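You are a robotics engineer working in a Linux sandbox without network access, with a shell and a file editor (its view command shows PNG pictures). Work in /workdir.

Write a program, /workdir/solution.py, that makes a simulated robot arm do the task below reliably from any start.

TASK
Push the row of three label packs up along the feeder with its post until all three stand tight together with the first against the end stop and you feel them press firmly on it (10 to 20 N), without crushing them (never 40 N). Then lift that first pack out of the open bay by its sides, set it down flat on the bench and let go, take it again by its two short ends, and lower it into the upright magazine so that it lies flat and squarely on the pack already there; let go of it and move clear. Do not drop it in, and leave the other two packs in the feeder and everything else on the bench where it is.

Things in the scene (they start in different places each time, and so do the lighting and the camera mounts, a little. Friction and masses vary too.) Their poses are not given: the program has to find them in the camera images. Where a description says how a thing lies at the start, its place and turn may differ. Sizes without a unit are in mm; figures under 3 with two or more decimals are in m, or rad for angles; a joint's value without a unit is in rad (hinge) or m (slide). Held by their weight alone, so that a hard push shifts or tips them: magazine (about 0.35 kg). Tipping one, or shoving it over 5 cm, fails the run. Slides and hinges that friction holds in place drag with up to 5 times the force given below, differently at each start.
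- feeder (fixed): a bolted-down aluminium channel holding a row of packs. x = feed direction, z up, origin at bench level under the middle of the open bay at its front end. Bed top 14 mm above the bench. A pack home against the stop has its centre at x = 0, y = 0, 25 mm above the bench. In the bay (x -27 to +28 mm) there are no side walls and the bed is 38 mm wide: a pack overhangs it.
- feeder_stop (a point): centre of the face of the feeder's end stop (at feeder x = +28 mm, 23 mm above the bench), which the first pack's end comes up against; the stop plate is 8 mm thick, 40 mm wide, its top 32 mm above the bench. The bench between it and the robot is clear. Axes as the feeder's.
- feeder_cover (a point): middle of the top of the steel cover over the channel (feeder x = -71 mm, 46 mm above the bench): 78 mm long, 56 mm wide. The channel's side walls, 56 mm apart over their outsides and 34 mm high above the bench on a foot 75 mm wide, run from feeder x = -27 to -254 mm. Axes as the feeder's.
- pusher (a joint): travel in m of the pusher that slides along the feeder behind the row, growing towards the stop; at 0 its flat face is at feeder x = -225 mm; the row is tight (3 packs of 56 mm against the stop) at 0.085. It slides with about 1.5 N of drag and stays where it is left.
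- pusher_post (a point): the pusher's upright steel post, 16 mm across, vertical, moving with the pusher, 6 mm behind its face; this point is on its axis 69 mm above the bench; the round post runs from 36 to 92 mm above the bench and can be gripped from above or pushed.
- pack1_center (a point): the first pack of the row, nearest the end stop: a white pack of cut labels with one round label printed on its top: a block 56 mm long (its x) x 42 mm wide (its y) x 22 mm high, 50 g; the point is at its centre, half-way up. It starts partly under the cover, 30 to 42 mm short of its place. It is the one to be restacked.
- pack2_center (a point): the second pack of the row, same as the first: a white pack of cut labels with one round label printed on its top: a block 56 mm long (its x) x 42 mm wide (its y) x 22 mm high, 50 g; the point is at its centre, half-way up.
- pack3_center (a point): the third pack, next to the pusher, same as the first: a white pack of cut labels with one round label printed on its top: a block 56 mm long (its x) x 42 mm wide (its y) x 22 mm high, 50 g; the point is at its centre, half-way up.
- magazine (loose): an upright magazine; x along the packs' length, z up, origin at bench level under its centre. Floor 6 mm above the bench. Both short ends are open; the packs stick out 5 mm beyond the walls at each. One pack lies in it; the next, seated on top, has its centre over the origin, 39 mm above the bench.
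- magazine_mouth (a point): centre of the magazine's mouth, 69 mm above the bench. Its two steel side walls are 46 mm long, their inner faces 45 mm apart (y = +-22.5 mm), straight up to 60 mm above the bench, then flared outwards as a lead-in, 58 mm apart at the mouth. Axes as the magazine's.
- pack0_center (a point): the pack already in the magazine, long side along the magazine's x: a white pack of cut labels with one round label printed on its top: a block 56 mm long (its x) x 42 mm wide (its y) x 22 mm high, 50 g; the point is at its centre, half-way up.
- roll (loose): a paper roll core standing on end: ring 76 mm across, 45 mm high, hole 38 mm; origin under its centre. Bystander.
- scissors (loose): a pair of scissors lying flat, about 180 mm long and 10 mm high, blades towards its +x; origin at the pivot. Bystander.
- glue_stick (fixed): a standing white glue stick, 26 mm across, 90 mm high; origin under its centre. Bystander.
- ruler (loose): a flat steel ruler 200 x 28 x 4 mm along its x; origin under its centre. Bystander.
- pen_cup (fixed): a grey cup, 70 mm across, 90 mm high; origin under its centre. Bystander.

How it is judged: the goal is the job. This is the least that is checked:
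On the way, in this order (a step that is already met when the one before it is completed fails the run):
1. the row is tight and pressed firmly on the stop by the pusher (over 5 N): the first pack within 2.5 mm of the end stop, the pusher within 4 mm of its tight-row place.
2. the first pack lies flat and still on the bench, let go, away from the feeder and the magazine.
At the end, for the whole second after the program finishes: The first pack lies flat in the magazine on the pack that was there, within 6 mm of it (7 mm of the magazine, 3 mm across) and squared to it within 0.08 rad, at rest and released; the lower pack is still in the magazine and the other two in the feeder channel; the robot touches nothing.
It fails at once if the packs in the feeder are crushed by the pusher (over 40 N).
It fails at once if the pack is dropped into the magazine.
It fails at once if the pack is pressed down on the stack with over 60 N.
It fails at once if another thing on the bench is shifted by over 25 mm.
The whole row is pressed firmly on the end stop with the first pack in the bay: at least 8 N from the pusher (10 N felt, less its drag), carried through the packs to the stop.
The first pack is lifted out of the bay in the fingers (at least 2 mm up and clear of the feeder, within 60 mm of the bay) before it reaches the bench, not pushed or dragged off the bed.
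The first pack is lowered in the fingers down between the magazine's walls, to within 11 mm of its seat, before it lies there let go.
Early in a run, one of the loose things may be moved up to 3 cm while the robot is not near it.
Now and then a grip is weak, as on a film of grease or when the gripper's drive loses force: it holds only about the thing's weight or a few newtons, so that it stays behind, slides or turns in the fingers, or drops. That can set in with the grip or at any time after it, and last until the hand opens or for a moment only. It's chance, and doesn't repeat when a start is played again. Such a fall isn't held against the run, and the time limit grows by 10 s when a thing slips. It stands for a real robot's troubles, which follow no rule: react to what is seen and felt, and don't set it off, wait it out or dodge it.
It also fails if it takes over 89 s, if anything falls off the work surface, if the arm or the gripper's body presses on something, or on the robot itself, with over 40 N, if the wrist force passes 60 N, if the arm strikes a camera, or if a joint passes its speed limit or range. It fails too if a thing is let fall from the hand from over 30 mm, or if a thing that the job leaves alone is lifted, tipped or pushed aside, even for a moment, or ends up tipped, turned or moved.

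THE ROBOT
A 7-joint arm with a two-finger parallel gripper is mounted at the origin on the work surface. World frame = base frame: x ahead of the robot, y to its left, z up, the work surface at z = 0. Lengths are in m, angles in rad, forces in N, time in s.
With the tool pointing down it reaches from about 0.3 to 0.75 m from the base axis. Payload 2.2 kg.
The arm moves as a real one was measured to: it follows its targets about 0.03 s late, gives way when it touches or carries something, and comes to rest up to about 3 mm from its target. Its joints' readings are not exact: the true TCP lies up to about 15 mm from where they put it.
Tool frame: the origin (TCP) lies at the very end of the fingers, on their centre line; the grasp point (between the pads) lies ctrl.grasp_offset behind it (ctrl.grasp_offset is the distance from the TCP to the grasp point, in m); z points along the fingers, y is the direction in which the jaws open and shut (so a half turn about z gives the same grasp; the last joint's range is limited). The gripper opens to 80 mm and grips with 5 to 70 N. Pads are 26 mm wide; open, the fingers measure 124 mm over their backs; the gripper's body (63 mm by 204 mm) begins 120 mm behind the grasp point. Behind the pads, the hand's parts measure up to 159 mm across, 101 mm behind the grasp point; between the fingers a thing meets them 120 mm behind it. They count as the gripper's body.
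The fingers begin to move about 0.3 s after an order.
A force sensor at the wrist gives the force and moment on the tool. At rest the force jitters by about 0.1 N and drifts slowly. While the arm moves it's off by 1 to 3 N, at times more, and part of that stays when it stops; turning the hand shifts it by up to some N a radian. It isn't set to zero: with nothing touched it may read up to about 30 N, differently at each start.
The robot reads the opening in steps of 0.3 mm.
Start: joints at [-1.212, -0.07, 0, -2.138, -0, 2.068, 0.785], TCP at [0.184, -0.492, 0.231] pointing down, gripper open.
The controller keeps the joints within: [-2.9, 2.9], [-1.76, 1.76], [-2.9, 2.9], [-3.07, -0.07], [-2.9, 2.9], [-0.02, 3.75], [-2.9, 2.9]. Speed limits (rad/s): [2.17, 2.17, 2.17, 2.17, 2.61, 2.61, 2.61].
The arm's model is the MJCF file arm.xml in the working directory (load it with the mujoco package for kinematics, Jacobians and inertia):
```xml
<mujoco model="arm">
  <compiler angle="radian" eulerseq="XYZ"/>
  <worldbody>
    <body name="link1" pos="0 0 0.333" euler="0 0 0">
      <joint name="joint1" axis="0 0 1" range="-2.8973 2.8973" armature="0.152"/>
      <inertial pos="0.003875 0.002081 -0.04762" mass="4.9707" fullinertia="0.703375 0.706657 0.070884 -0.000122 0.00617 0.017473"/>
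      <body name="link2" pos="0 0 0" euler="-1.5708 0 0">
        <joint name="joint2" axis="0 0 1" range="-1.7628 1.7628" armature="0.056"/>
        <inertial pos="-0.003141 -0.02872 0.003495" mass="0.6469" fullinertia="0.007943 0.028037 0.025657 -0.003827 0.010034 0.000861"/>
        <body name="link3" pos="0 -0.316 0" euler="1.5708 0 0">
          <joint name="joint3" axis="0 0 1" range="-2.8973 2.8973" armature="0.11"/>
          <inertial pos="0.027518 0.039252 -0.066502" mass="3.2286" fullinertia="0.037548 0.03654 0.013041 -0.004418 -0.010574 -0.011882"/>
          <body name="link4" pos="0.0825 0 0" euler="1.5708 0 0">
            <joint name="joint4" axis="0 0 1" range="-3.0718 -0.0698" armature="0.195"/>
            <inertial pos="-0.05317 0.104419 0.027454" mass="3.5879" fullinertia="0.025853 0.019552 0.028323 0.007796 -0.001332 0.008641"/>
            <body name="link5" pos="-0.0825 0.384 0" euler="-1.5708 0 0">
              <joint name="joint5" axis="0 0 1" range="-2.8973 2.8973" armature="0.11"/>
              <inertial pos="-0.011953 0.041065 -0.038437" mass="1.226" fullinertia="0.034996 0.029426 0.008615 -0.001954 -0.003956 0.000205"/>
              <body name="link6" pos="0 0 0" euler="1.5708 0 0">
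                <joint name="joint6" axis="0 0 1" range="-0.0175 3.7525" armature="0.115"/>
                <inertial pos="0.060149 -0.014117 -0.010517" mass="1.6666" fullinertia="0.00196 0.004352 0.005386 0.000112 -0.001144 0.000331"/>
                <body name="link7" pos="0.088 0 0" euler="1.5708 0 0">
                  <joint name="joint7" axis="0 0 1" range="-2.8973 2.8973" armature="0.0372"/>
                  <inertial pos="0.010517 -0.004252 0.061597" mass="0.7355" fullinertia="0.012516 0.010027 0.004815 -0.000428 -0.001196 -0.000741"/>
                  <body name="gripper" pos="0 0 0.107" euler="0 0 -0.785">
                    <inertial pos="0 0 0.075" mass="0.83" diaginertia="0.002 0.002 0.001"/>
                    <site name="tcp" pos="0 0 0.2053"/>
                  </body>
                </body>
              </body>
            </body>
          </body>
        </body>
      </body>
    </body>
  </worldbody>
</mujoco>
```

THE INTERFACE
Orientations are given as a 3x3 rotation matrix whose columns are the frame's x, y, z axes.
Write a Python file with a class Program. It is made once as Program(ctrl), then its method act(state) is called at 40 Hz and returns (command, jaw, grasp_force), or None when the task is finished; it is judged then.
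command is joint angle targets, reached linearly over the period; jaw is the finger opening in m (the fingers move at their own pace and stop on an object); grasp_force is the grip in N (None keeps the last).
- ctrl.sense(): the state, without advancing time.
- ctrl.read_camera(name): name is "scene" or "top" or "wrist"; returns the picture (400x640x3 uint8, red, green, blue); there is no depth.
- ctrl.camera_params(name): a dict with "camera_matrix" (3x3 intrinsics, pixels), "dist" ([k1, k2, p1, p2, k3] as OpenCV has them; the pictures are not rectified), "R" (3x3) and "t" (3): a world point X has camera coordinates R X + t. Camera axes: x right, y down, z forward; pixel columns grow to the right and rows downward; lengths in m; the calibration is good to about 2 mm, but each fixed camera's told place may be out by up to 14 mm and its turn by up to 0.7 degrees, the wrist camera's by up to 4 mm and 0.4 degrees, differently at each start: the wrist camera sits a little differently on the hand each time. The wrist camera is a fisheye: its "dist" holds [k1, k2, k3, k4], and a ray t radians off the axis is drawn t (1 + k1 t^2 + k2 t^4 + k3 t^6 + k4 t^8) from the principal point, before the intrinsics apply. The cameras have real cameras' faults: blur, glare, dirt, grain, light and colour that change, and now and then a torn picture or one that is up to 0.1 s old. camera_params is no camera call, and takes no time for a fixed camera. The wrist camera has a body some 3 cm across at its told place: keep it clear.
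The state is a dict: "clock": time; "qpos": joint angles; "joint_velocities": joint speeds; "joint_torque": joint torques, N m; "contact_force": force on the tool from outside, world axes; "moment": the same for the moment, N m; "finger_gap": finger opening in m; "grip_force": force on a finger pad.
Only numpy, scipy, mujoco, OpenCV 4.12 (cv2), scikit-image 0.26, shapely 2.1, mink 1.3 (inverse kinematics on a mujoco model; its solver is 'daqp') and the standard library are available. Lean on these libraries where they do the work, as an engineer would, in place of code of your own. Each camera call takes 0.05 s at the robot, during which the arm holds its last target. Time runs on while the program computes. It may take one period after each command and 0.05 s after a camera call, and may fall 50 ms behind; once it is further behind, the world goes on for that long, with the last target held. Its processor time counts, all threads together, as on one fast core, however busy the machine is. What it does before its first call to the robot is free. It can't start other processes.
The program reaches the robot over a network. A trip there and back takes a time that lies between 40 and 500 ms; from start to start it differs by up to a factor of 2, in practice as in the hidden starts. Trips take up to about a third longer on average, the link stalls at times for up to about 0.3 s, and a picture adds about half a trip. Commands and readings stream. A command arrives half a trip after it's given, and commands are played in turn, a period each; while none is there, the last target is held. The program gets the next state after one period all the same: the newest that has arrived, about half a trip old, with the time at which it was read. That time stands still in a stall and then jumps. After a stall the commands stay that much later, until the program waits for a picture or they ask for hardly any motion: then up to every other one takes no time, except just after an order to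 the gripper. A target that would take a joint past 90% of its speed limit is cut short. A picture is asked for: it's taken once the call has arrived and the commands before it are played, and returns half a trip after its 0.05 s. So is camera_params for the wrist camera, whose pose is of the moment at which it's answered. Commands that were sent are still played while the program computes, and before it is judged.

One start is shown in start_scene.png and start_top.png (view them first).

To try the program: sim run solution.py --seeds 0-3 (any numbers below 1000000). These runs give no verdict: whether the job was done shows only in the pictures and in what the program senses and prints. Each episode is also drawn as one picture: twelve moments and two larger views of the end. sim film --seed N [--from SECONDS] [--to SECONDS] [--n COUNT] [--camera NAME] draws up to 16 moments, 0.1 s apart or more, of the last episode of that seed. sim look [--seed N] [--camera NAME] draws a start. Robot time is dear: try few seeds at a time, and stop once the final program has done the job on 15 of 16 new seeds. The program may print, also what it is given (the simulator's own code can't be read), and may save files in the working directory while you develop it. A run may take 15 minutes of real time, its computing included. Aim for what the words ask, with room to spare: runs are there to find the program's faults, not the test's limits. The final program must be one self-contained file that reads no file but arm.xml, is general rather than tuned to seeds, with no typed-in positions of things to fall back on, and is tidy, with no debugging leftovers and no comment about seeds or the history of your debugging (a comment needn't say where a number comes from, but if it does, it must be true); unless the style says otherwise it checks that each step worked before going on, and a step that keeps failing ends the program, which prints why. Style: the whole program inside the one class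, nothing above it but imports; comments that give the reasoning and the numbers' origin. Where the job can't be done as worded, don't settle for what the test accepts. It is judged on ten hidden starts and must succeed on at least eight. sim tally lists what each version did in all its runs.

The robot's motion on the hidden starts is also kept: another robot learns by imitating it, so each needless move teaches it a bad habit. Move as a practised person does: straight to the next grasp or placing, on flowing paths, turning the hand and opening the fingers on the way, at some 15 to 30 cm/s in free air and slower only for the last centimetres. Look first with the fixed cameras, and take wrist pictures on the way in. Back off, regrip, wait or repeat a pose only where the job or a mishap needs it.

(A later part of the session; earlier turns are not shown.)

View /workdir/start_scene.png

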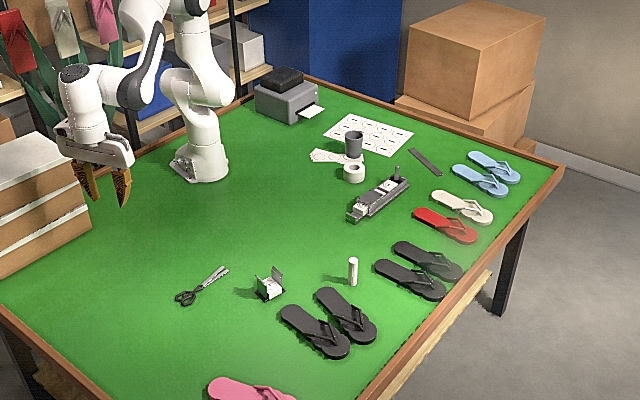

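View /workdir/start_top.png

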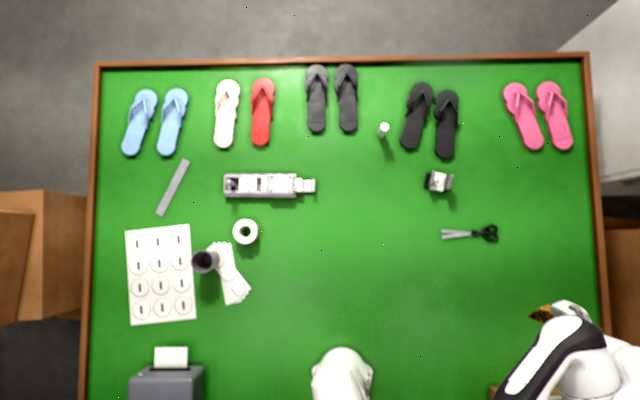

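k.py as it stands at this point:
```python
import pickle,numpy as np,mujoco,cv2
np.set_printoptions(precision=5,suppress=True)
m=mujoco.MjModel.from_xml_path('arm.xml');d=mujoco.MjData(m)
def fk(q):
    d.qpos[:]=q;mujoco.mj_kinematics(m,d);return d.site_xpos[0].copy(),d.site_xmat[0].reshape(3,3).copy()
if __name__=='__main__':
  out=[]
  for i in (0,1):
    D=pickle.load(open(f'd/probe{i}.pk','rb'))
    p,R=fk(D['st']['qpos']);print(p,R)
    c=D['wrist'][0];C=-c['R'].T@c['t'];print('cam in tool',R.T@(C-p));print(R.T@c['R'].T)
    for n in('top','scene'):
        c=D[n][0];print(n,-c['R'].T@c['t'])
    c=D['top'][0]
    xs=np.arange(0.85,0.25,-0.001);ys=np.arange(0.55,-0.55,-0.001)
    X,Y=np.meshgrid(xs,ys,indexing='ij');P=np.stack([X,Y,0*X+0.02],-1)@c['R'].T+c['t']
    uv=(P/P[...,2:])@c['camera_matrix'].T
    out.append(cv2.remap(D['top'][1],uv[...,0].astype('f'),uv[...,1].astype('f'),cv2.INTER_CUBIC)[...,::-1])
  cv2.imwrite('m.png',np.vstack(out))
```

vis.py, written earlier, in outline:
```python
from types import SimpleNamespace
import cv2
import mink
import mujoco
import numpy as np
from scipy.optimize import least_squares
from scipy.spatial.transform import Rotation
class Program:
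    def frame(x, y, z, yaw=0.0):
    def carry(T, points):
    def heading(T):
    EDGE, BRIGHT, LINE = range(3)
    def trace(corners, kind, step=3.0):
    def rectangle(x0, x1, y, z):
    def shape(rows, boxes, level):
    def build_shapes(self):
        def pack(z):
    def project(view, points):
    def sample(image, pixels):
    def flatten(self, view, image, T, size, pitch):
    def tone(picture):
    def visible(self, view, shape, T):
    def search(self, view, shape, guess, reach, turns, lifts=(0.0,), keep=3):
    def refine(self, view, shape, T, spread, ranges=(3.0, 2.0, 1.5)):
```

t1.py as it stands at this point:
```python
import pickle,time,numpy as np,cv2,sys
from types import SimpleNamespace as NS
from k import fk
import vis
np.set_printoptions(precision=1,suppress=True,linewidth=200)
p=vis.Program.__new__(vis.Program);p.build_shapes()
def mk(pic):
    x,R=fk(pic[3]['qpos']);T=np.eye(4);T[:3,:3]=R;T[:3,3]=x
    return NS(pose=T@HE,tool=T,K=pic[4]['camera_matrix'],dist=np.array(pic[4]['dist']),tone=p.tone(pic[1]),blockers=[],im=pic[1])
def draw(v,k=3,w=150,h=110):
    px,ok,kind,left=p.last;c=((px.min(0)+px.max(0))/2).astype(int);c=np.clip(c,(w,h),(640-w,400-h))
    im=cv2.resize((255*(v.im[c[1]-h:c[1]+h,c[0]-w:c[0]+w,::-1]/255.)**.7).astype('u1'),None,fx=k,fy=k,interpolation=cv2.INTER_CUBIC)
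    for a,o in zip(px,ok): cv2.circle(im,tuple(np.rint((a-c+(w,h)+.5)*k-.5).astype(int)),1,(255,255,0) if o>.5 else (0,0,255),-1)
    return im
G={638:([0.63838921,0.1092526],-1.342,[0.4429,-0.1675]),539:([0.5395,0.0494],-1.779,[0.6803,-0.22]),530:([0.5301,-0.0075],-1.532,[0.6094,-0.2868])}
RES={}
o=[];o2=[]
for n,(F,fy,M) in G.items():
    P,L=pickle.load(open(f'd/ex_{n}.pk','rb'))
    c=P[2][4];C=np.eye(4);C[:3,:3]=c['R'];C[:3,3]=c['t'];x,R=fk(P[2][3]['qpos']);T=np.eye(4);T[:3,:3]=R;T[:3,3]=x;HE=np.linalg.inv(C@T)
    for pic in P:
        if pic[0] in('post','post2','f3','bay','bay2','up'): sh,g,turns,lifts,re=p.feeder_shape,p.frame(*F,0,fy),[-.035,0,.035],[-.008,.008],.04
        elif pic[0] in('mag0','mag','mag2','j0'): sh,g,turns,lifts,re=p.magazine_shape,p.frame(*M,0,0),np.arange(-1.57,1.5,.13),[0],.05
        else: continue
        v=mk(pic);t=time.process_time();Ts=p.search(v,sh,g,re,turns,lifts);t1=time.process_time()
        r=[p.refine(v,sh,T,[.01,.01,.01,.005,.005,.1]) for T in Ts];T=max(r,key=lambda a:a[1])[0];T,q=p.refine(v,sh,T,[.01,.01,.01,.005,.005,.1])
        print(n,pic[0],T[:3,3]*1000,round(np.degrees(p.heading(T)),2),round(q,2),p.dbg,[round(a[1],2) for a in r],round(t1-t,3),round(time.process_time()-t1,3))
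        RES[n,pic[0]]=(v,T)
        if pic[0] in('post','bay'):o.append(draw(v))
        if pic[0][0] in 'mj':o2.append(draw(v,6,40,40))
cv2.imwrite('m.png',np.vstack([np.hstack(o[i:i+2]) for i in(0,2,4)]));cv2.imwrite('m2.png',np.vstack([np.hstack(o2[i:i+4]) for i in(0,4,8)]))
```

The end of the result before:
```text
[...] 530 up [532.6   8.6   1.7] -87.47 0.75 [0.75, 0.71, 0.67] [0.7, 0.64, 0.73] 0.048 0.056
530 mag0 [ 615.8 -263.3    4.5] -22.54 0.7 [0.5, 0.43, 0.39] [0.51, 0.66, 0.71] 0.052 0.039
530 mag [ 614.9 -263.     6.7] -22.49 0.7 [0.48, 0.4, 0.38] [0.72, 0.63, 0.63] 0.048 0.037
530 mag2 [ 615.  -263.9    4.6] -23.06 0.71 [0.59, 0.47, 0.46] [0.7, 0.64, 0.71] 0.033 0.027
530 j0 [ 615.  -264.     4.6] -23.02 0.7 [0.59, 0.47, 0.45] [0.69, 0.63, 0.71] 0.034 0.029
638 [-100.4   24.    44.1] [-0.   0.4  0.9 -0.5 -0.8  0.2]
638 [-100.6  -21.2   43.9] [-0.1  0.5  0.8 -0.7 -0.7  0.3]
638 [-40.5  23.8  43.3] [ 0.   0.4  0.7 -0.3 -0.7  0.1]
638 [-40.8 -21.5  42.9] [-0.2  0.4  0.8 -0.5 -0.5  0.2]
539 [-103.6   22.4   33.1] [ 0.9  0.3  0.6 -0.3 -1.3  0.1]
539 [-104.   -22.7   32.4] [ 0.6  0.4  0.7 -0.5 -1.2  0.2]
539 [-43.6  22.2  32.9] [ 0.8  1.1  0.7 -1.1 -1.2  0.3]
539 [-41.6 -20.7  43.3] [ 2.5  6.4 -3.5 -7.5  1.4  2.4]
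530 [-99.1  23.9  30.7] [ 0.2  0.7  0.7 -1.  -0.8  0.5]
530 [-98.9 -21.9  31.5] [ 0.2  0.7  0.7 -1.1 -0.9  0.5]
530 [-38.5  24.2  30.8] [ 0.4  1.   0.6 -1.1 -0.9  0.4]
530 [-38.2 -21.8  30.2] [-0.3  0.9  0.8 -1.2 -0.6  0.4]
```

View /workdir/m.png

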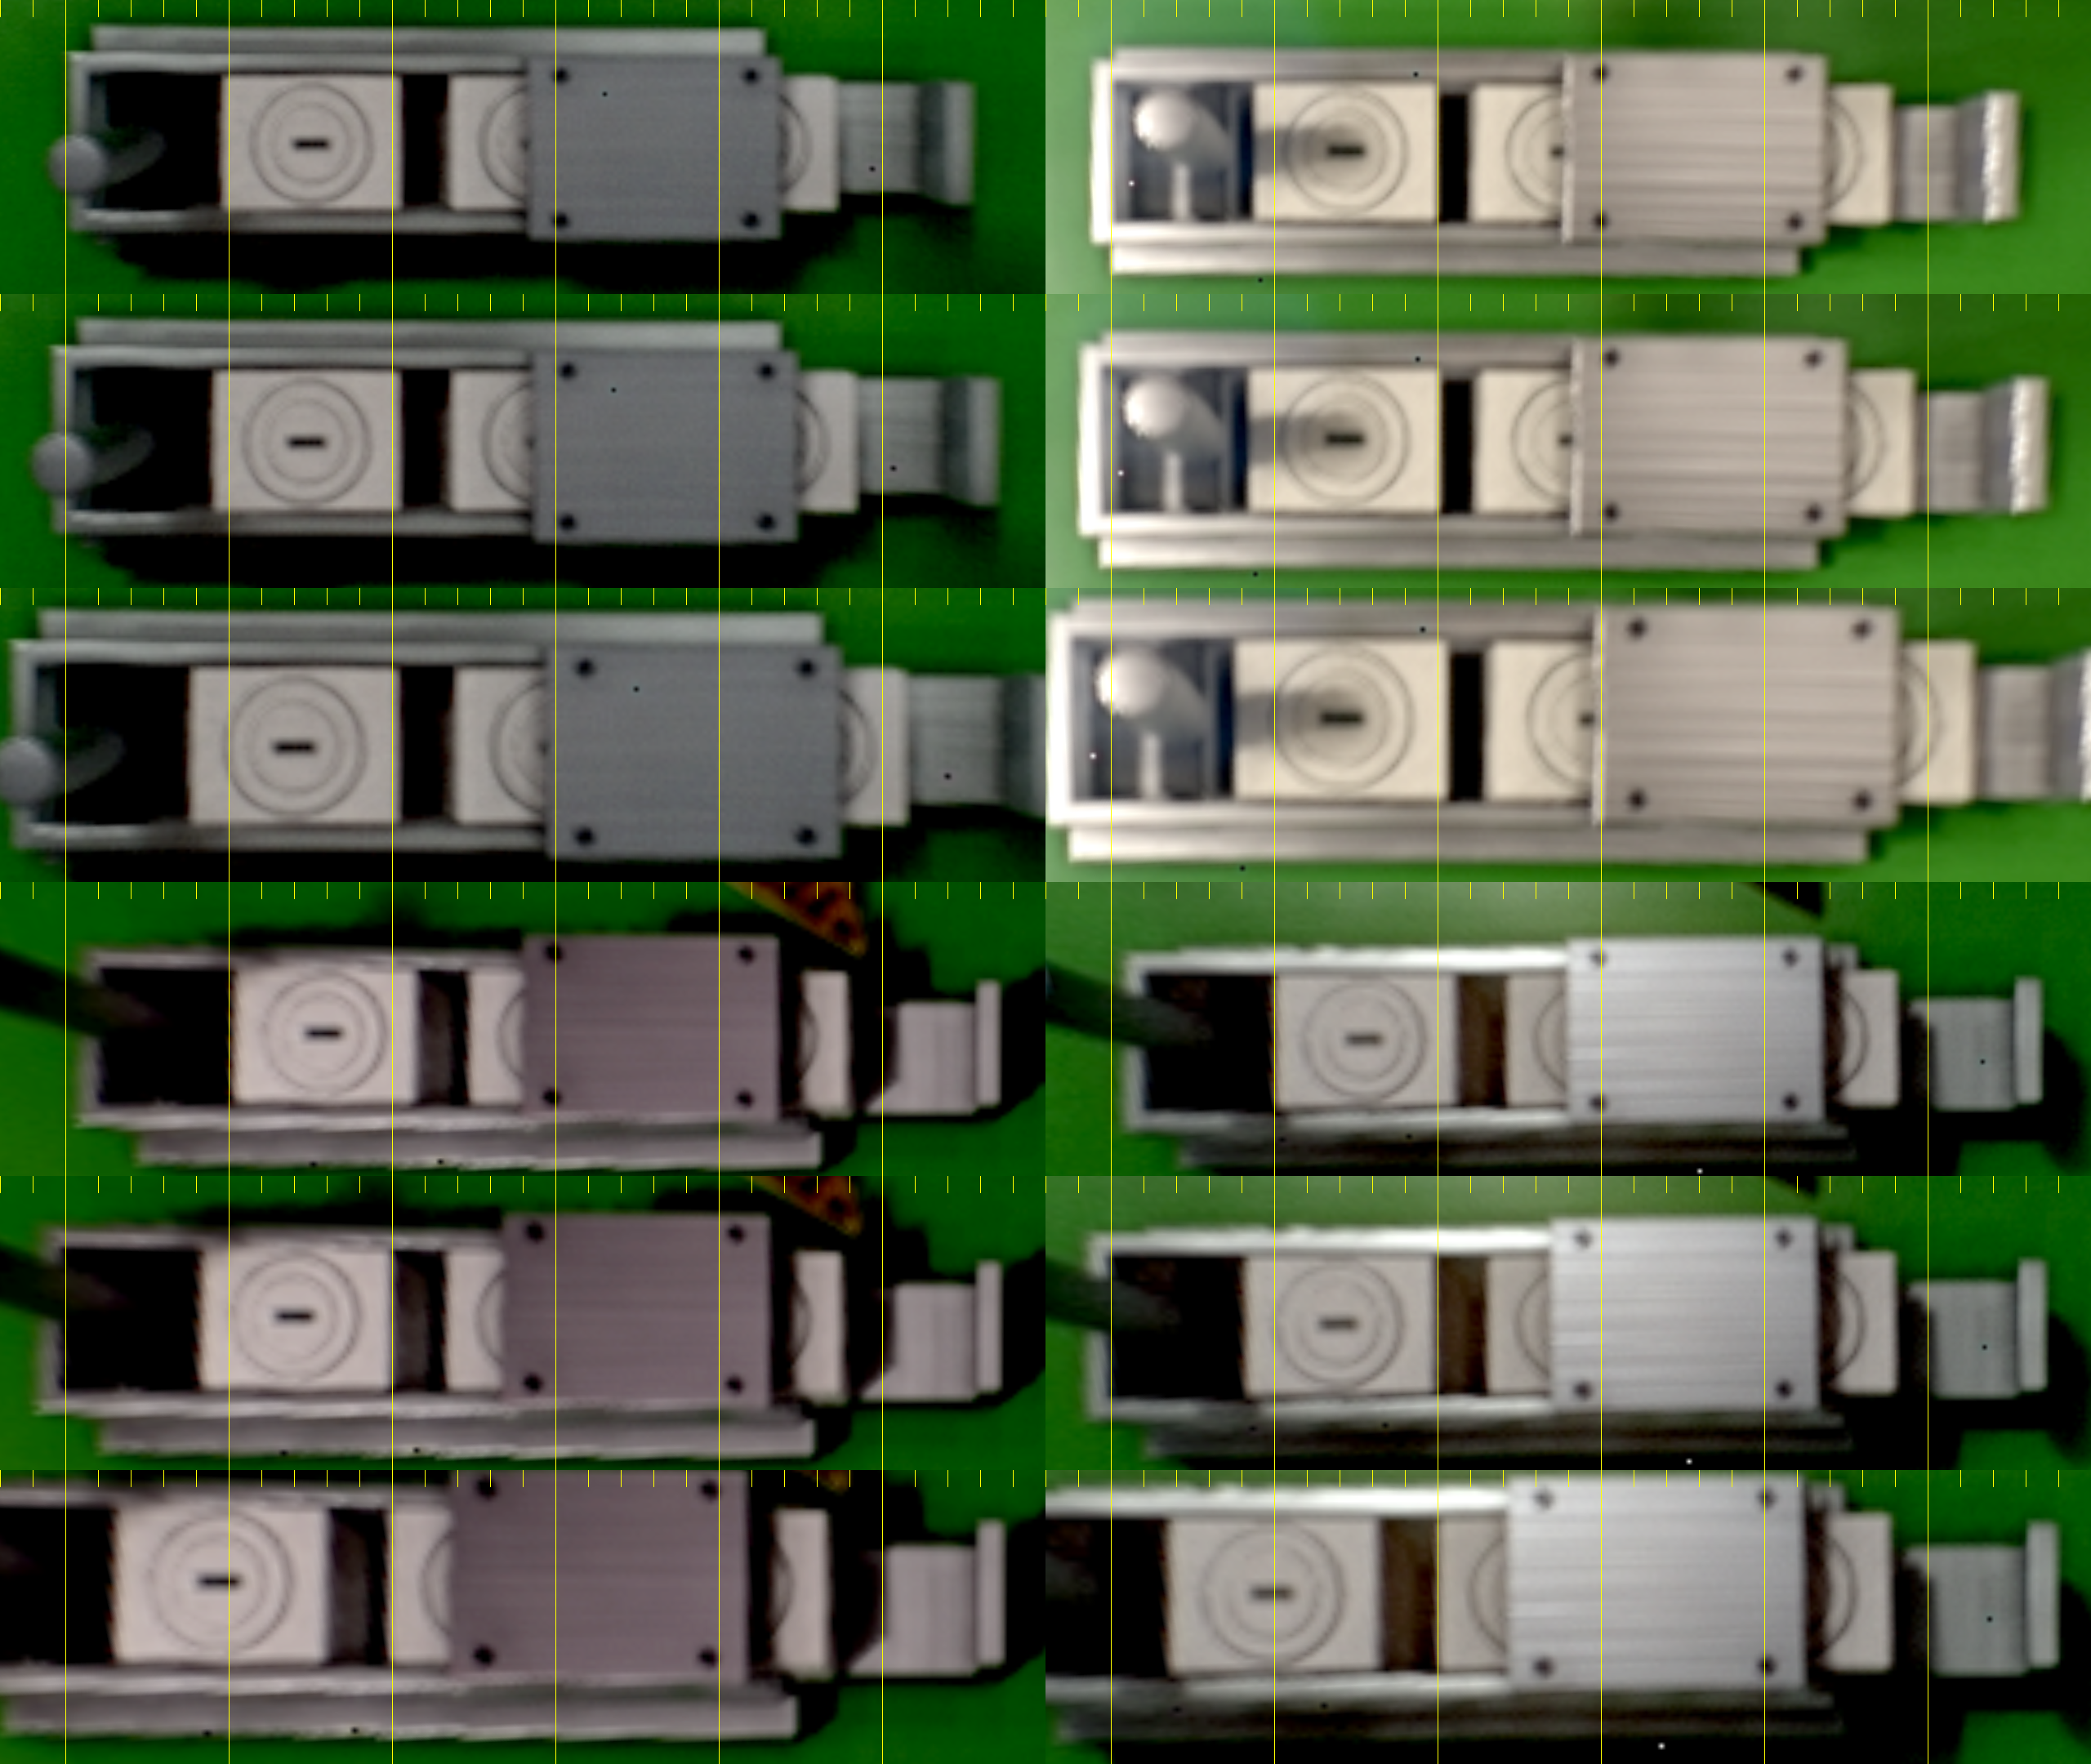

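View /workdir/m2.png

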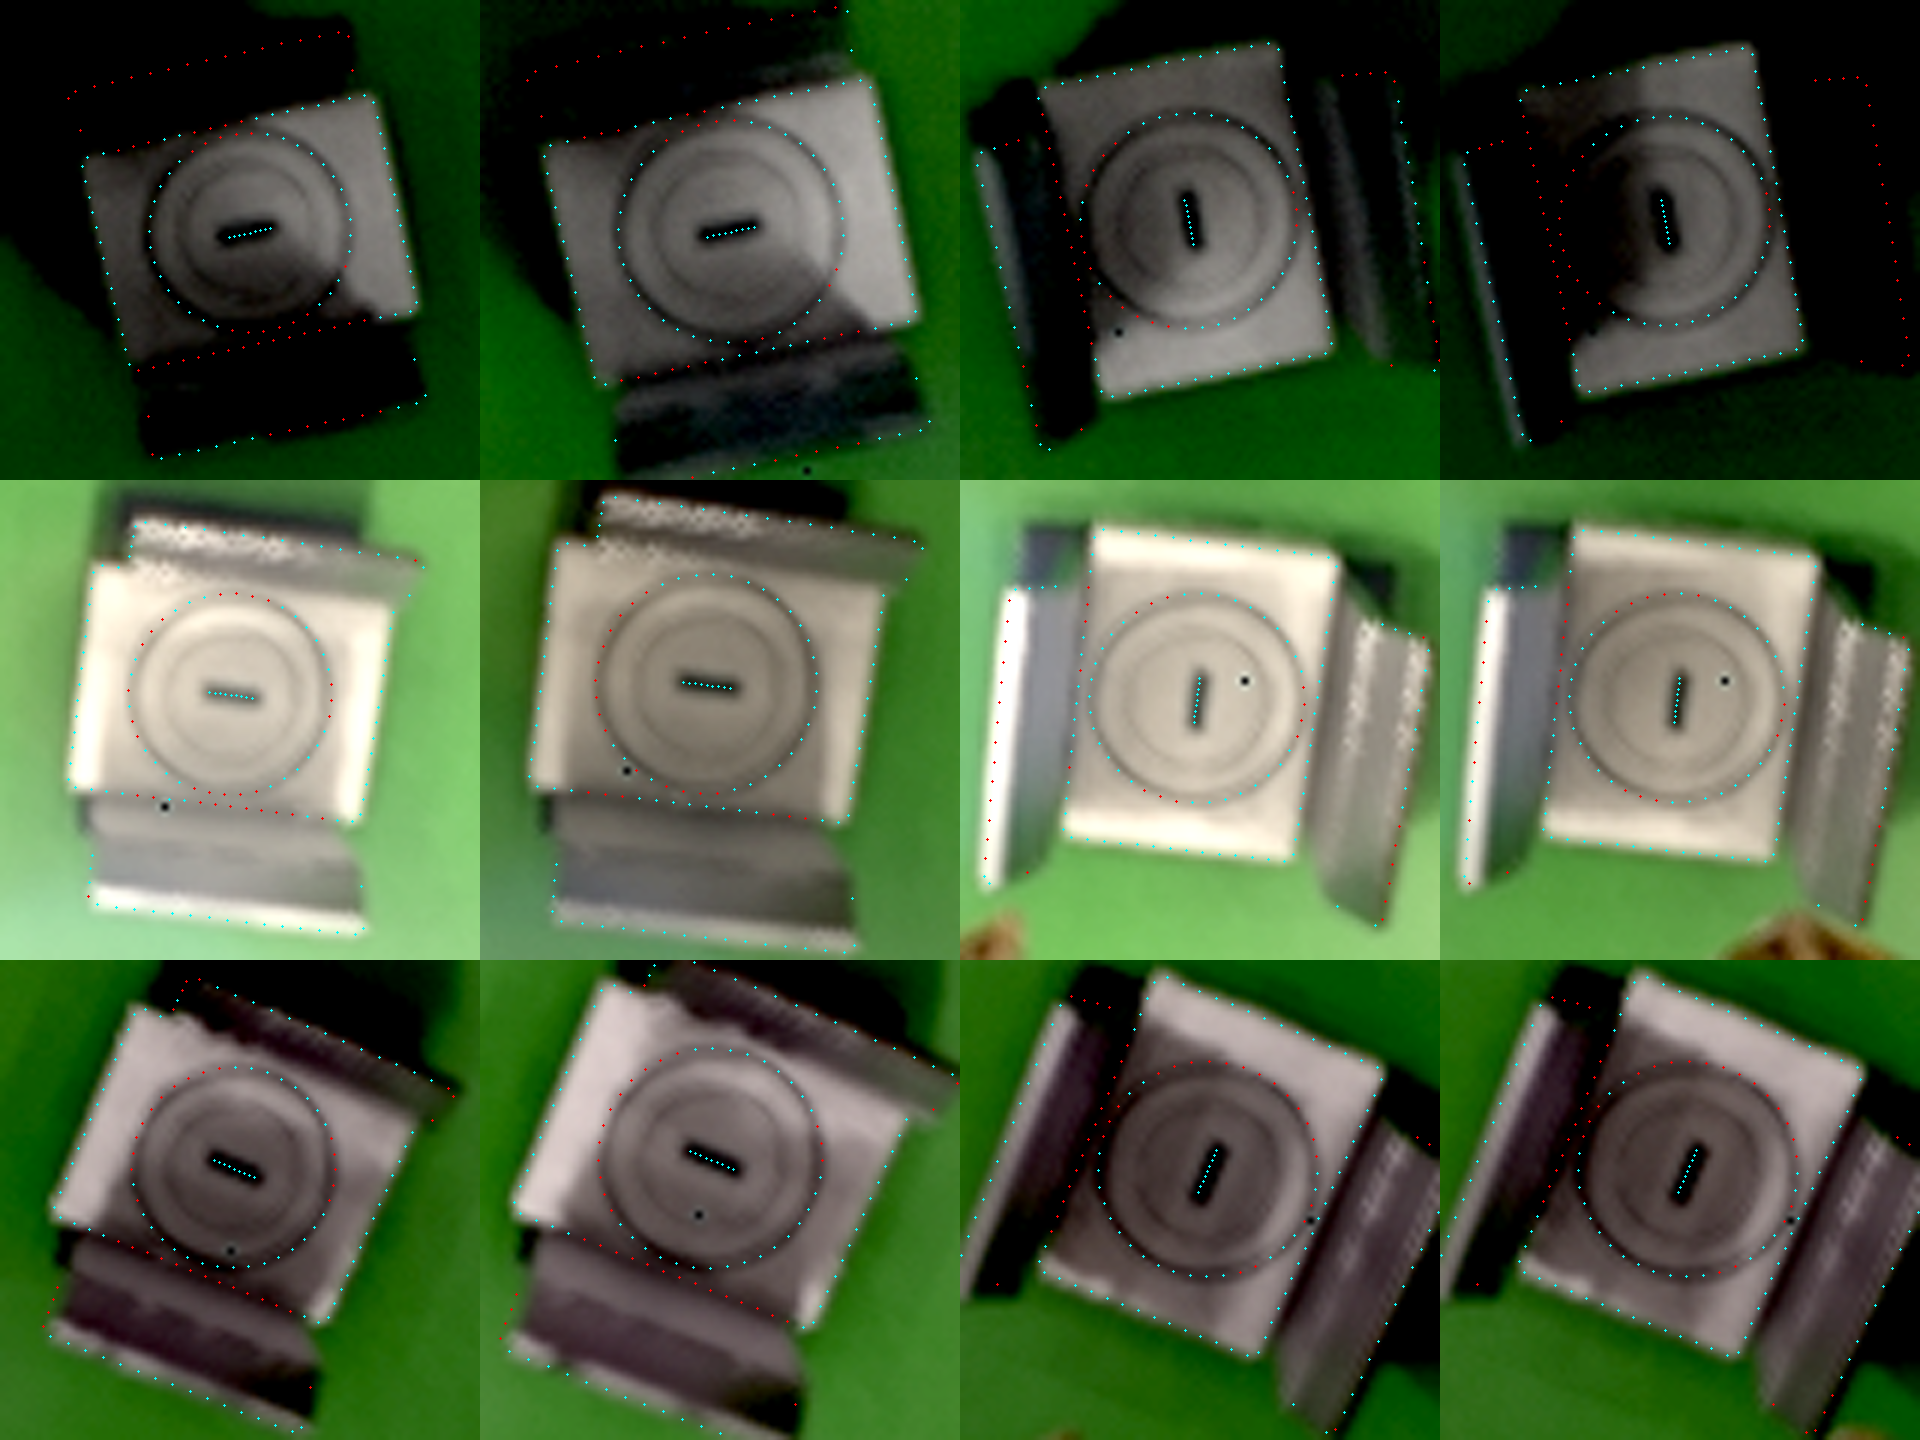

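```bash
cd /workdir; cat > t3.py <<'E'
import io,contextlib
with contextlib.redirect_stdout(io.StringIO()): exec(open('t1.py').read())
tr,re=p.trace,p.rectangle
def core(sx=29.25,sy=22,sz=47):
    rows=tr(re(-110,-32,28,46),0)+tr(re(28,36,20,32),0)
    for x in(-71-sx,-71+sx):
        for y in(-sy,sy):
            rows+=(tr([(x-.5,y,sz),(x+.5,y,sz)],2)+tr([(x,y-.5,sz),(x,y+.5,sz)],2))*6
    return rows
B=p.feeder_shape.boxes.reshape(-1,3)*1000
sh=p.shape(core(),B,40);K=[k for k in RES if k[1][0] not in 'mj'];FIT={}
for k in K:
    v,T=RES[k];r=[]
    for T0 in p.search(v,sh,T@p.frame(0,0,-T[2,3]),.012,[0],[-.012,-.006,0,.006,.012],5):
        r.append(p.refine(v,sh,T0,[.01,.01,.01,.005,.005,.1]))
    T,q=max(r,key=lambda a:a[1]);FIT[k]=T;print(k,T[:3,3]*1000,round(q,2),np.array([a[0][2,3]*1000 for a in r]))
# accumulate edge strength of hypothetical lines
def resp(a,b):
    o=[]
    for k in K:
        v=RES[k][0];s=p.shape(tr([a,b],0),B,0);T=FIT[k];seen=p.visible(v,s,T)
        if seen.sum()<2:continue
        u,w=p.project(v,p.carry(T,np.stack([s.points,s.points+.001*s.along])[:,seen]));t=(w-u)/np.linalg.norm(w-u,axis=1)[:,None];n=t[:,::-1]*(1,-1)
        f=p.sample(v.tone,np.stack([u+.5*n,u-.5*n]));o.append(np.sqrt(np.linalg.norm((f[0]-f[1]).mean(0))))
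    return np.mean(o) if o else 0
B=np.array([(-250,-28,0),(-27,28,34),(-110,-28,0),(-32,28,46)])
print('foot z',[(z,round((resp((-240,37.5,z),(-40,37.5,z))+resp((-240,-37.5,z),(-40,-37.5,z)))*50)) for z in range(0,16)])
for z in(3,6,10):
  print('foot y',z,[(y,round((resp((-240,y,z),(-40,y,z))+resp((-240,-y,z),(-40,-y,z)))*50)) for y in range(34,42)])
  print('foot x1',z,[(x,round((resp((x,31,z),(x,37,z))+resp((x,-31,z),(x,-37,z)))*50)) for x in range(-32,-16)])
  print('foot x0',z,[(x,round((resp((x,31,z),(x,37,z))+resp((x,-31,z),(x,-37,z)))*50)) for x in range(-266,-248)])
print('rear',[(x,round(resp((x,-20,34),(x,20,34))*100)) for x in range(-264,-244)])
print('wall',[(y,round((resp((-240,y,34),(-120,y,34))+resp((-240,-y,34),(-120,-y,34)))*50)) for y in range(19,32)])
print('stop',[(x,round(resp((x,-18,32),(x,18,32))*100)) for x in range(24,42)])
o=[]
for n in G:
    P,L=pickle.load(open(f'd/ex_{n}.pk','rb'));row=[]
    for ims in([q[1] for q in P[2:13]],[P[13][1]],[P[14][1]]):
        im=np.mean(ims,0)[205:325,230:450,::-1];row.append(cv2.resize((255*(im/255)**.6).astype('u1'),None,fx=3,fy=3,interpolation=cv2.INTER_CUBIC))
    o.append(np.hstack(row))
cv2.imwrite('m.png',np.vstack(o))
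E
OMP_NUM_THREADS=1 python t3.py
```

View /workdir/m.png

```text
(638, 'post') [649.5 101.6  -7.9] 0.82 [-8.6 -7.9 -7.4 -6.6 13.2]
(638, 'post2') [650.9 102.1  -4.4] 0.71 [-4.4 -4.7  8.4 -4.2  8.9]
(638, 'f3') [651.5 101.5   5.4] 0.73 [ 5.4 -0.7  5.7 -0.7 -1.2]
(638, 'bay') [652.3  96.2  -1.3] 0.79 [-1.2  1.2  6.2 -1.3 -3.9]
(638, 'bay2') [653.6  96.1   0.2] 0.75 [  0.4   1.7   0.2   7.9 -12.4]
(638, 'up') [651.8 104.8   0.9] 0.97 [0.9 0.9 0.8 0.9 0.8]
(539, 'post') [522.8  51.9  -5.6] 0.86 [-5.1 -5.6 -4.6 -3.4 -4. ]
(539, 'post2') [526.1  52.5  -2.2] 0.95 [-2.3 -2.2 -3.2 -2.1 -0.9]
(539, 'f3') [531.1  45.4  -7.4] 0.63 [-7.7 12.2 -7.4 12.7 -1.9]
(539, 'bay') [530.7  46.4  -0.7] 0.57 [ 7.1 -0.7 12.3 -7.4 -5.5]
(539, 'bay2') [532.4  45.   -0.4] 0.64 [ 2.5  2.5 13.5  2.4 -0.4]
(539, 'up') [528.3  52.   -0.8] 0.86 [-0.8 -0.8 -0.9 -0.6 -1. ]
(530, 'post') [528.6   5.9  -7.1] 0.85 [-6.5 -7.1 -5.6 -1.2 -0.7]
(530, 'post2') [531.5   7.5  -2.6] 0.8 [ 0.2 -0.7  9.1 -1.7 -2.6]
(530, 'f3') [533.1   9.1   1.5] 0.83 [ 2.  12.9  1.8  1.6  1.5]
(530, 'bay') [532.5   5.4   0.8] 0.8 [1.1 8.7 1.1 1.  0.8]
(530, 'bay2') [533.5   4.3   1.9] 0.77 [  1.9   1.9   8.4   1.8 -11. ]
(530, 'up') [533.3   8.3   3.2] 0.88 [3.1 3.2 3.4 2.9 2. ]
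foot z [(0, 42), (1, 43), (2, 44), (3, 44), (4, 45), (5, 45), (6, 45), (7, 46), (8, 47), (9, 48), (10, 49), (11, 50), (12, 49), (13, 50), (14, 50), (15, 49)]
foot y 3 [(34, 24), (35, 25), (36, 29), (37, 41), (38, 46), (39, 43), (40, 40), (41, 37)]
foot x1 3 [(-32, 9), (-31, 10), (-30, 9), (-29, 12), (-28, 15), (-27, 21), (-26, 28), (-25, 29), (-24, 28), (-23, 25), (-22, 24), (-21, 28), (-20, 30), (-19, 32), (-18, 30), (-17, 27)]
foot x0 3 [(-266, 31), (-265, 28), (-264, 30), (-263, 32), (-262, 37), (-261, 39), (-260, 35), (-259, 30), (-258, 24), (-257, 25), (-256, 25), (-255, 26), (-254, 23), (-253, 21), (-252, 19), (-251, 15), (-250, 11), (-249, 11)]
foot y 6 [(34, 25), (35, 21), (36, 30), (37, 42), (38, 47), (39, 47), (40, 41), (41, 33)]
foot x1 6 [(-32, 8), (-31, 10), (-30, 9), (-29, 10), (-28, 15), (-27, 18), (-26, 27), (-25, 31), (-24, 32), (-23, 30), (-22, 31), (-21, 32), (-20, 31), (-19, 29), (-18, 25), (-17, 23)]
foot x0 6 [(-266, 34), (-265, 32), (-264, 31), (-263, 32), (-262, 33), (-261, 35), (-260, 35), (-259, 32), (-258, 27), (-257, 23), (-256, 23), (-255, 24), (-254, 22), (-253, 21), (-252, 19), (-251, 19), (-250, 16), (-249, 12)]
foot y 10 [(34, 22), (35, 20), (36, 31), (37, 44), (38, 51), (39, 48), (40, 36), (41, 26)]
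foot x1 10 [(-32, 9), (-31, 9), (-30, 9), (-29, 10), (-28, 13), (-27, 16), (-26, 26), (-25, 36), (-24, 41), (-23, 41), (-22, 38), (-21, 31), (-20, 26), (-19, 24), (-18, 21), (-17, 20)]
foot x0 10 [(-266, 28), (-265, 31), (-264, 32), (-263, 32), (-262, 32), (-261, 35), (-260, 37), (-259, 37), (-258, 35), (-257, 30), (-256, 25), (-255, 23), (-254, 22), (-253, 21), (-252, 21), (-251, 22), (-250, 20), (-249, 15)]
rear [(-264, 20), (-263, 22), (-262, 25), (-261, 33), (-260, 41), (-259, 44), (-258, 43), (-257, 38), (-256, 36), (-255, 36), (-254, 36), (-253, 41), (-252, 45), (-251, 44), (-250, 40), (-249, 38), (-248, 33), (-247, 29), (-246, 27), (-245, 25)]
wall [(19, 20), (20, 28), (21, 34), (22, 38), (23, 41), (24, 40), (25, 35), (26, 30), (27, 34), (28, 43), (29, 43), (30, 32), (31, 26)]
stop [(24, 28), (25, 34), (26, 44), (27, 55), (28, 54), (29, 43), (30, 32), (31, 25), (32, 24), (33, 29), (34, 40), (35, 55), (36, 67), (37, 72), (38, 60), (39, 40), (40, 27), (41, 24)]
```

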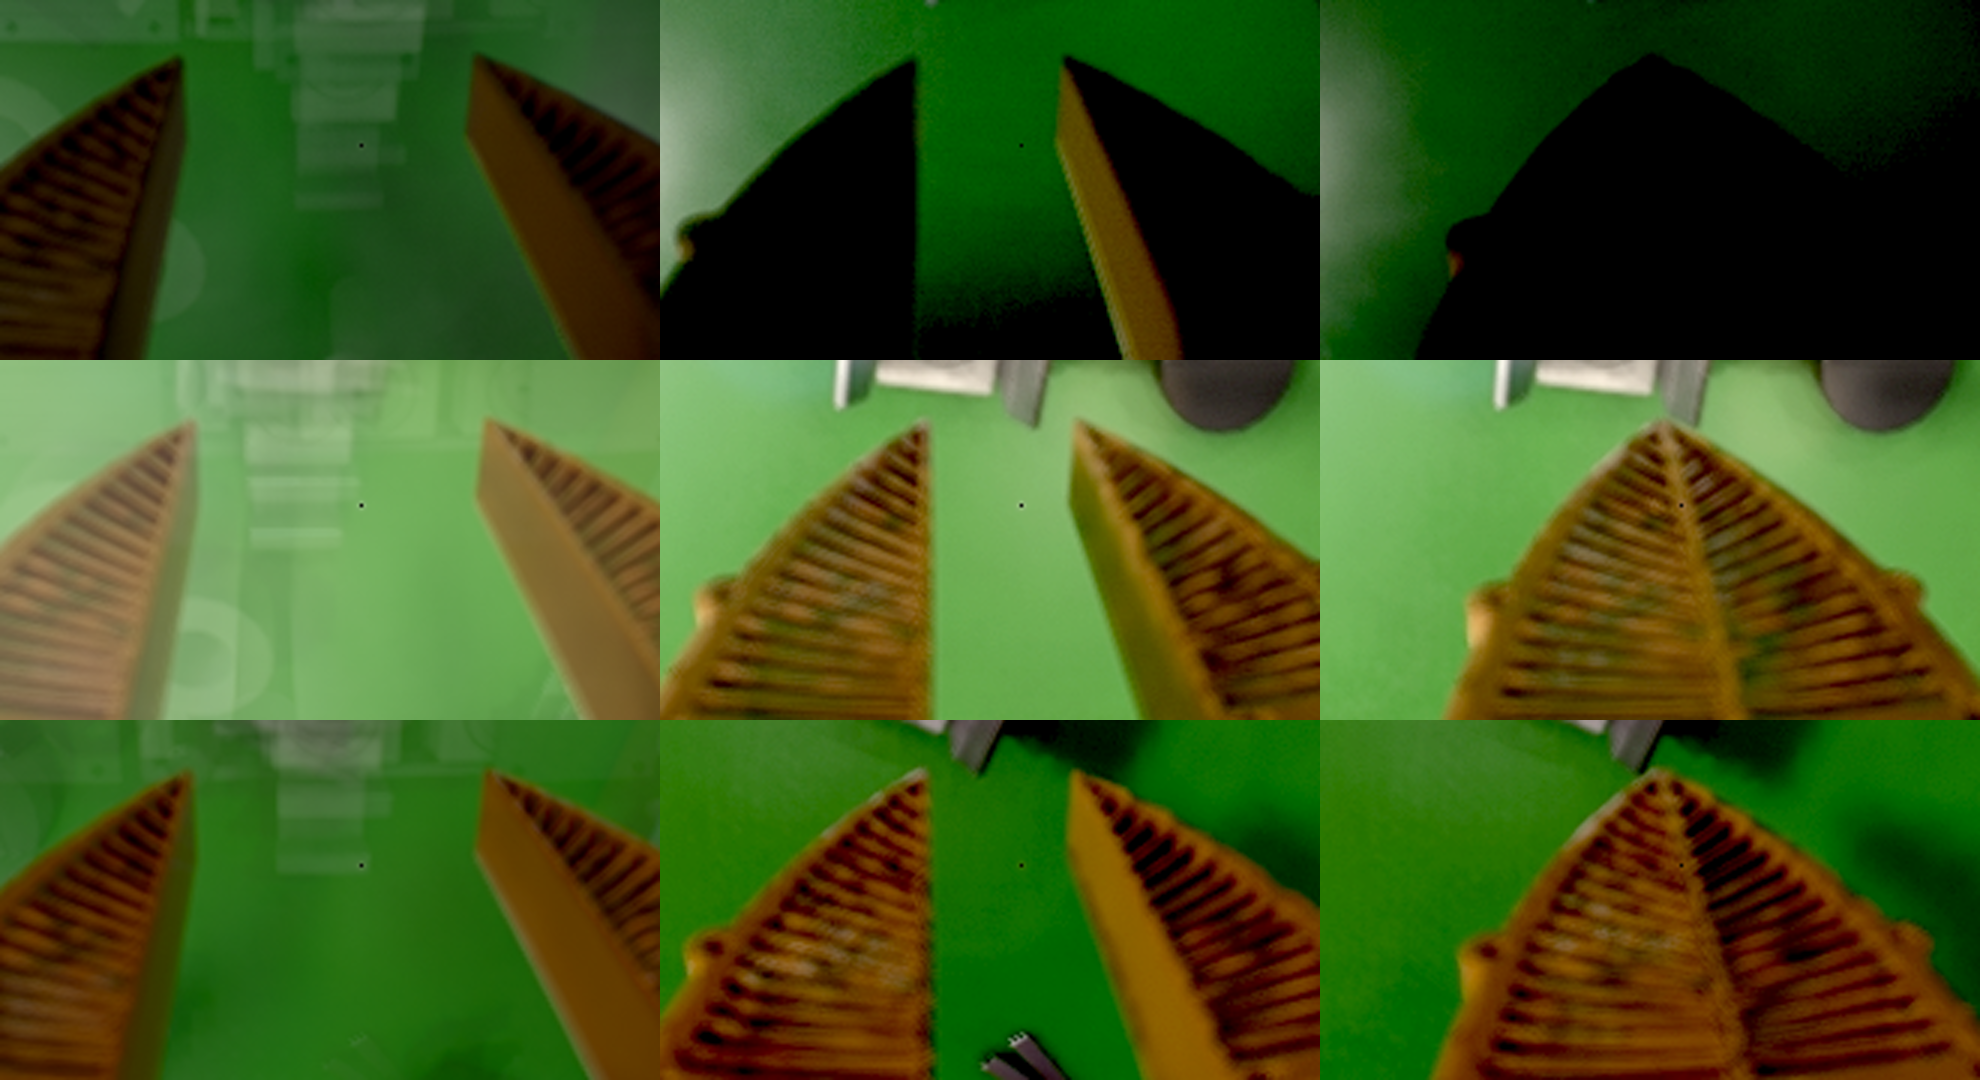

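```bash
cd /workdir; cat > t4.py <<'E'
import pickle,numpy as np,cv2
from types import SimpleNamespace as NS
from k import fk
import vis
from scipy.optimize import minimize
np.set_printoptions(precision=2,suppress=True,linewidth=200)
p=vis.Program.__new__(vis.Program);V=[]
for n in (638,539,530):
    P,L=pickle.load(open(f'd/ex_{n}.pk','rb'))
    c=P[2][4];C=np.eye(4);C[:3,:3]=c['R'];C[:3,3]=c['t'];x,R=fk(P[2][3]['qpos']);T=np.eye(4);T[:3,:3]=R;T[:3,3]=x;HE=np.linalg.inv(C@T)
    V.append([NS(pose=HE,K=c['camera_matrix'],dist=np.array(c['dist']),tone=p.tone(q[1]),blockers=[],gap=q[3]['finger_gap']*1000) for q in P[2:]])
def bp(u,ax,val):
    r=HE[:3,:3]@np.r_[cv2.fisheye.undistortPoints(np.array([[u]],float),V[0][0].K,V[0][0].dist).ravel(),1];return (HE[:3,3]+r*(val-HE[ax,3])/r[ax])*1000
for u in[(294,225),(296,250.5),(392.3,224.3),(388.7,250)]:print(bp(u,2,0))
print(bp((421,324),1,.04),bp((283,324),1,-.04),bp((230,270),0,.0125),bp((450,252),0,.0125),bp((260,245),0,.0125))
def shape(g,w,wb,so,t0):
    rows=[]
    for s in(-1,1):
        y=g/2
        rows+=p.trace([(w+wb*40,s*(y+t0+so*40),-40),(w,s*(y+t0),0)],0,1.5)+p.trace([(w,s*y,0),(-w,s*y,0),(-w-wb*40,s*y,-40)],0,1.5)
    return p.shape(rows,[],0)
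def run(x,pr=False):
    t=0
    for vs in V:
        Ts=[]
        for v in vs[:12]:
            T,q=p.refine(v,shape(v.gap,*x),np.eye(4),[.003,.003,.003,1e-4,1e-4,.005],(5,3,2,1.5));l=p.last;t+=np.mean(l[1]*np.exp(-l[3]**2/.3));Ts.append(np.r_[T[:3,3]*1000,q])
        if pr:print(np.array(Ts).T)
    return -t/36
r=minimize(run,[11,.03,.27,1],method='Nelder-Mead',options=dict(maxfev=70,initial_simplex=np.array([11,.03,.27,1])+np.vstack([np.zeros(4),np.diag([1,.03,.04,1])])));print(r.x.round(3).tolist(),r.fun);run(r.x,1)
E
OMP_NUM_THREADS=1 python t4.py
```

```text
[  8.74 -40.15   0.  ]
[-14.54 -39.33   0.  ]
[ 8.78 41.09  0.  ]
[-15.27  40.55   0.  ]
[-21.07  40.   -87.27] [-17.48 -40.   -85.26] [ 12.5  -68.03 -77.09] [ 12.5   63.85 -60.44] [ 12.5  -57.97 -45.1 ]
[13.371, 0.009, 0.245, 4.834] -0.5557671737747661
[[-2.96 -1.14 -0.68 -1.86 -2.96 -2.48 -2.18 -0.67 -3.51 -3.31 -0.47 -0.2 ]
 [-2.93 -2.61 -2.88 -2.43 -3.06 -2.98 -2.85 -2.65 -3.01 -2.74 -2.67 -2.8 ]
 [ 2.57  3.13  2.51  3.05  1.12  0.95  0.61  2.08  1.93  2.02  1.15  2.11]
 [ 0.66  0.63  0.48  0.69  0.79  0.8   0.78  0.66  0.68  0.66  0.65  0.62]]
[[-2.5  -5.79 -3.65 -4.33 -4.2  -4.04 -3.86 -3.51 -2.63 -2.59 -3.21 -3.83]
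 [ 0.75  0.23  0.23  0.52  0.53  0.39  0.29  0.42  0.45  0.48  0.33  0.17]
 [ 2.58  3.    1.17  2.16  2.27  1.36  1.06  1.92  1.86  1.7   1.91  1.91]
 [ 0.64  0.68  0.64  0.75  0.7   0.74  0.72  0.71  0.64  0.66  0.71  0.6 ]]
[[-3.23 -2.5  -0.98 -0.86 -1.59 -1.41 -1.23 -1.   -2.6   0.77 -1.21 -2.  ]
 [-0.01 -0.19 -0.11  0.    0.07  0.09  0.01 -0.19 -0.14  0.32 -0.24  0.27]
 [ 2.49  1.08  1.3   0.42  0.61  0.75  0.48  0.83  0.81  0.96  0.9   4.54]
 [ 0.68  0.72  0.74  0.75  0.77  0.83  0.78  0.71  0.68  0.68  0.72  0.69]]
```

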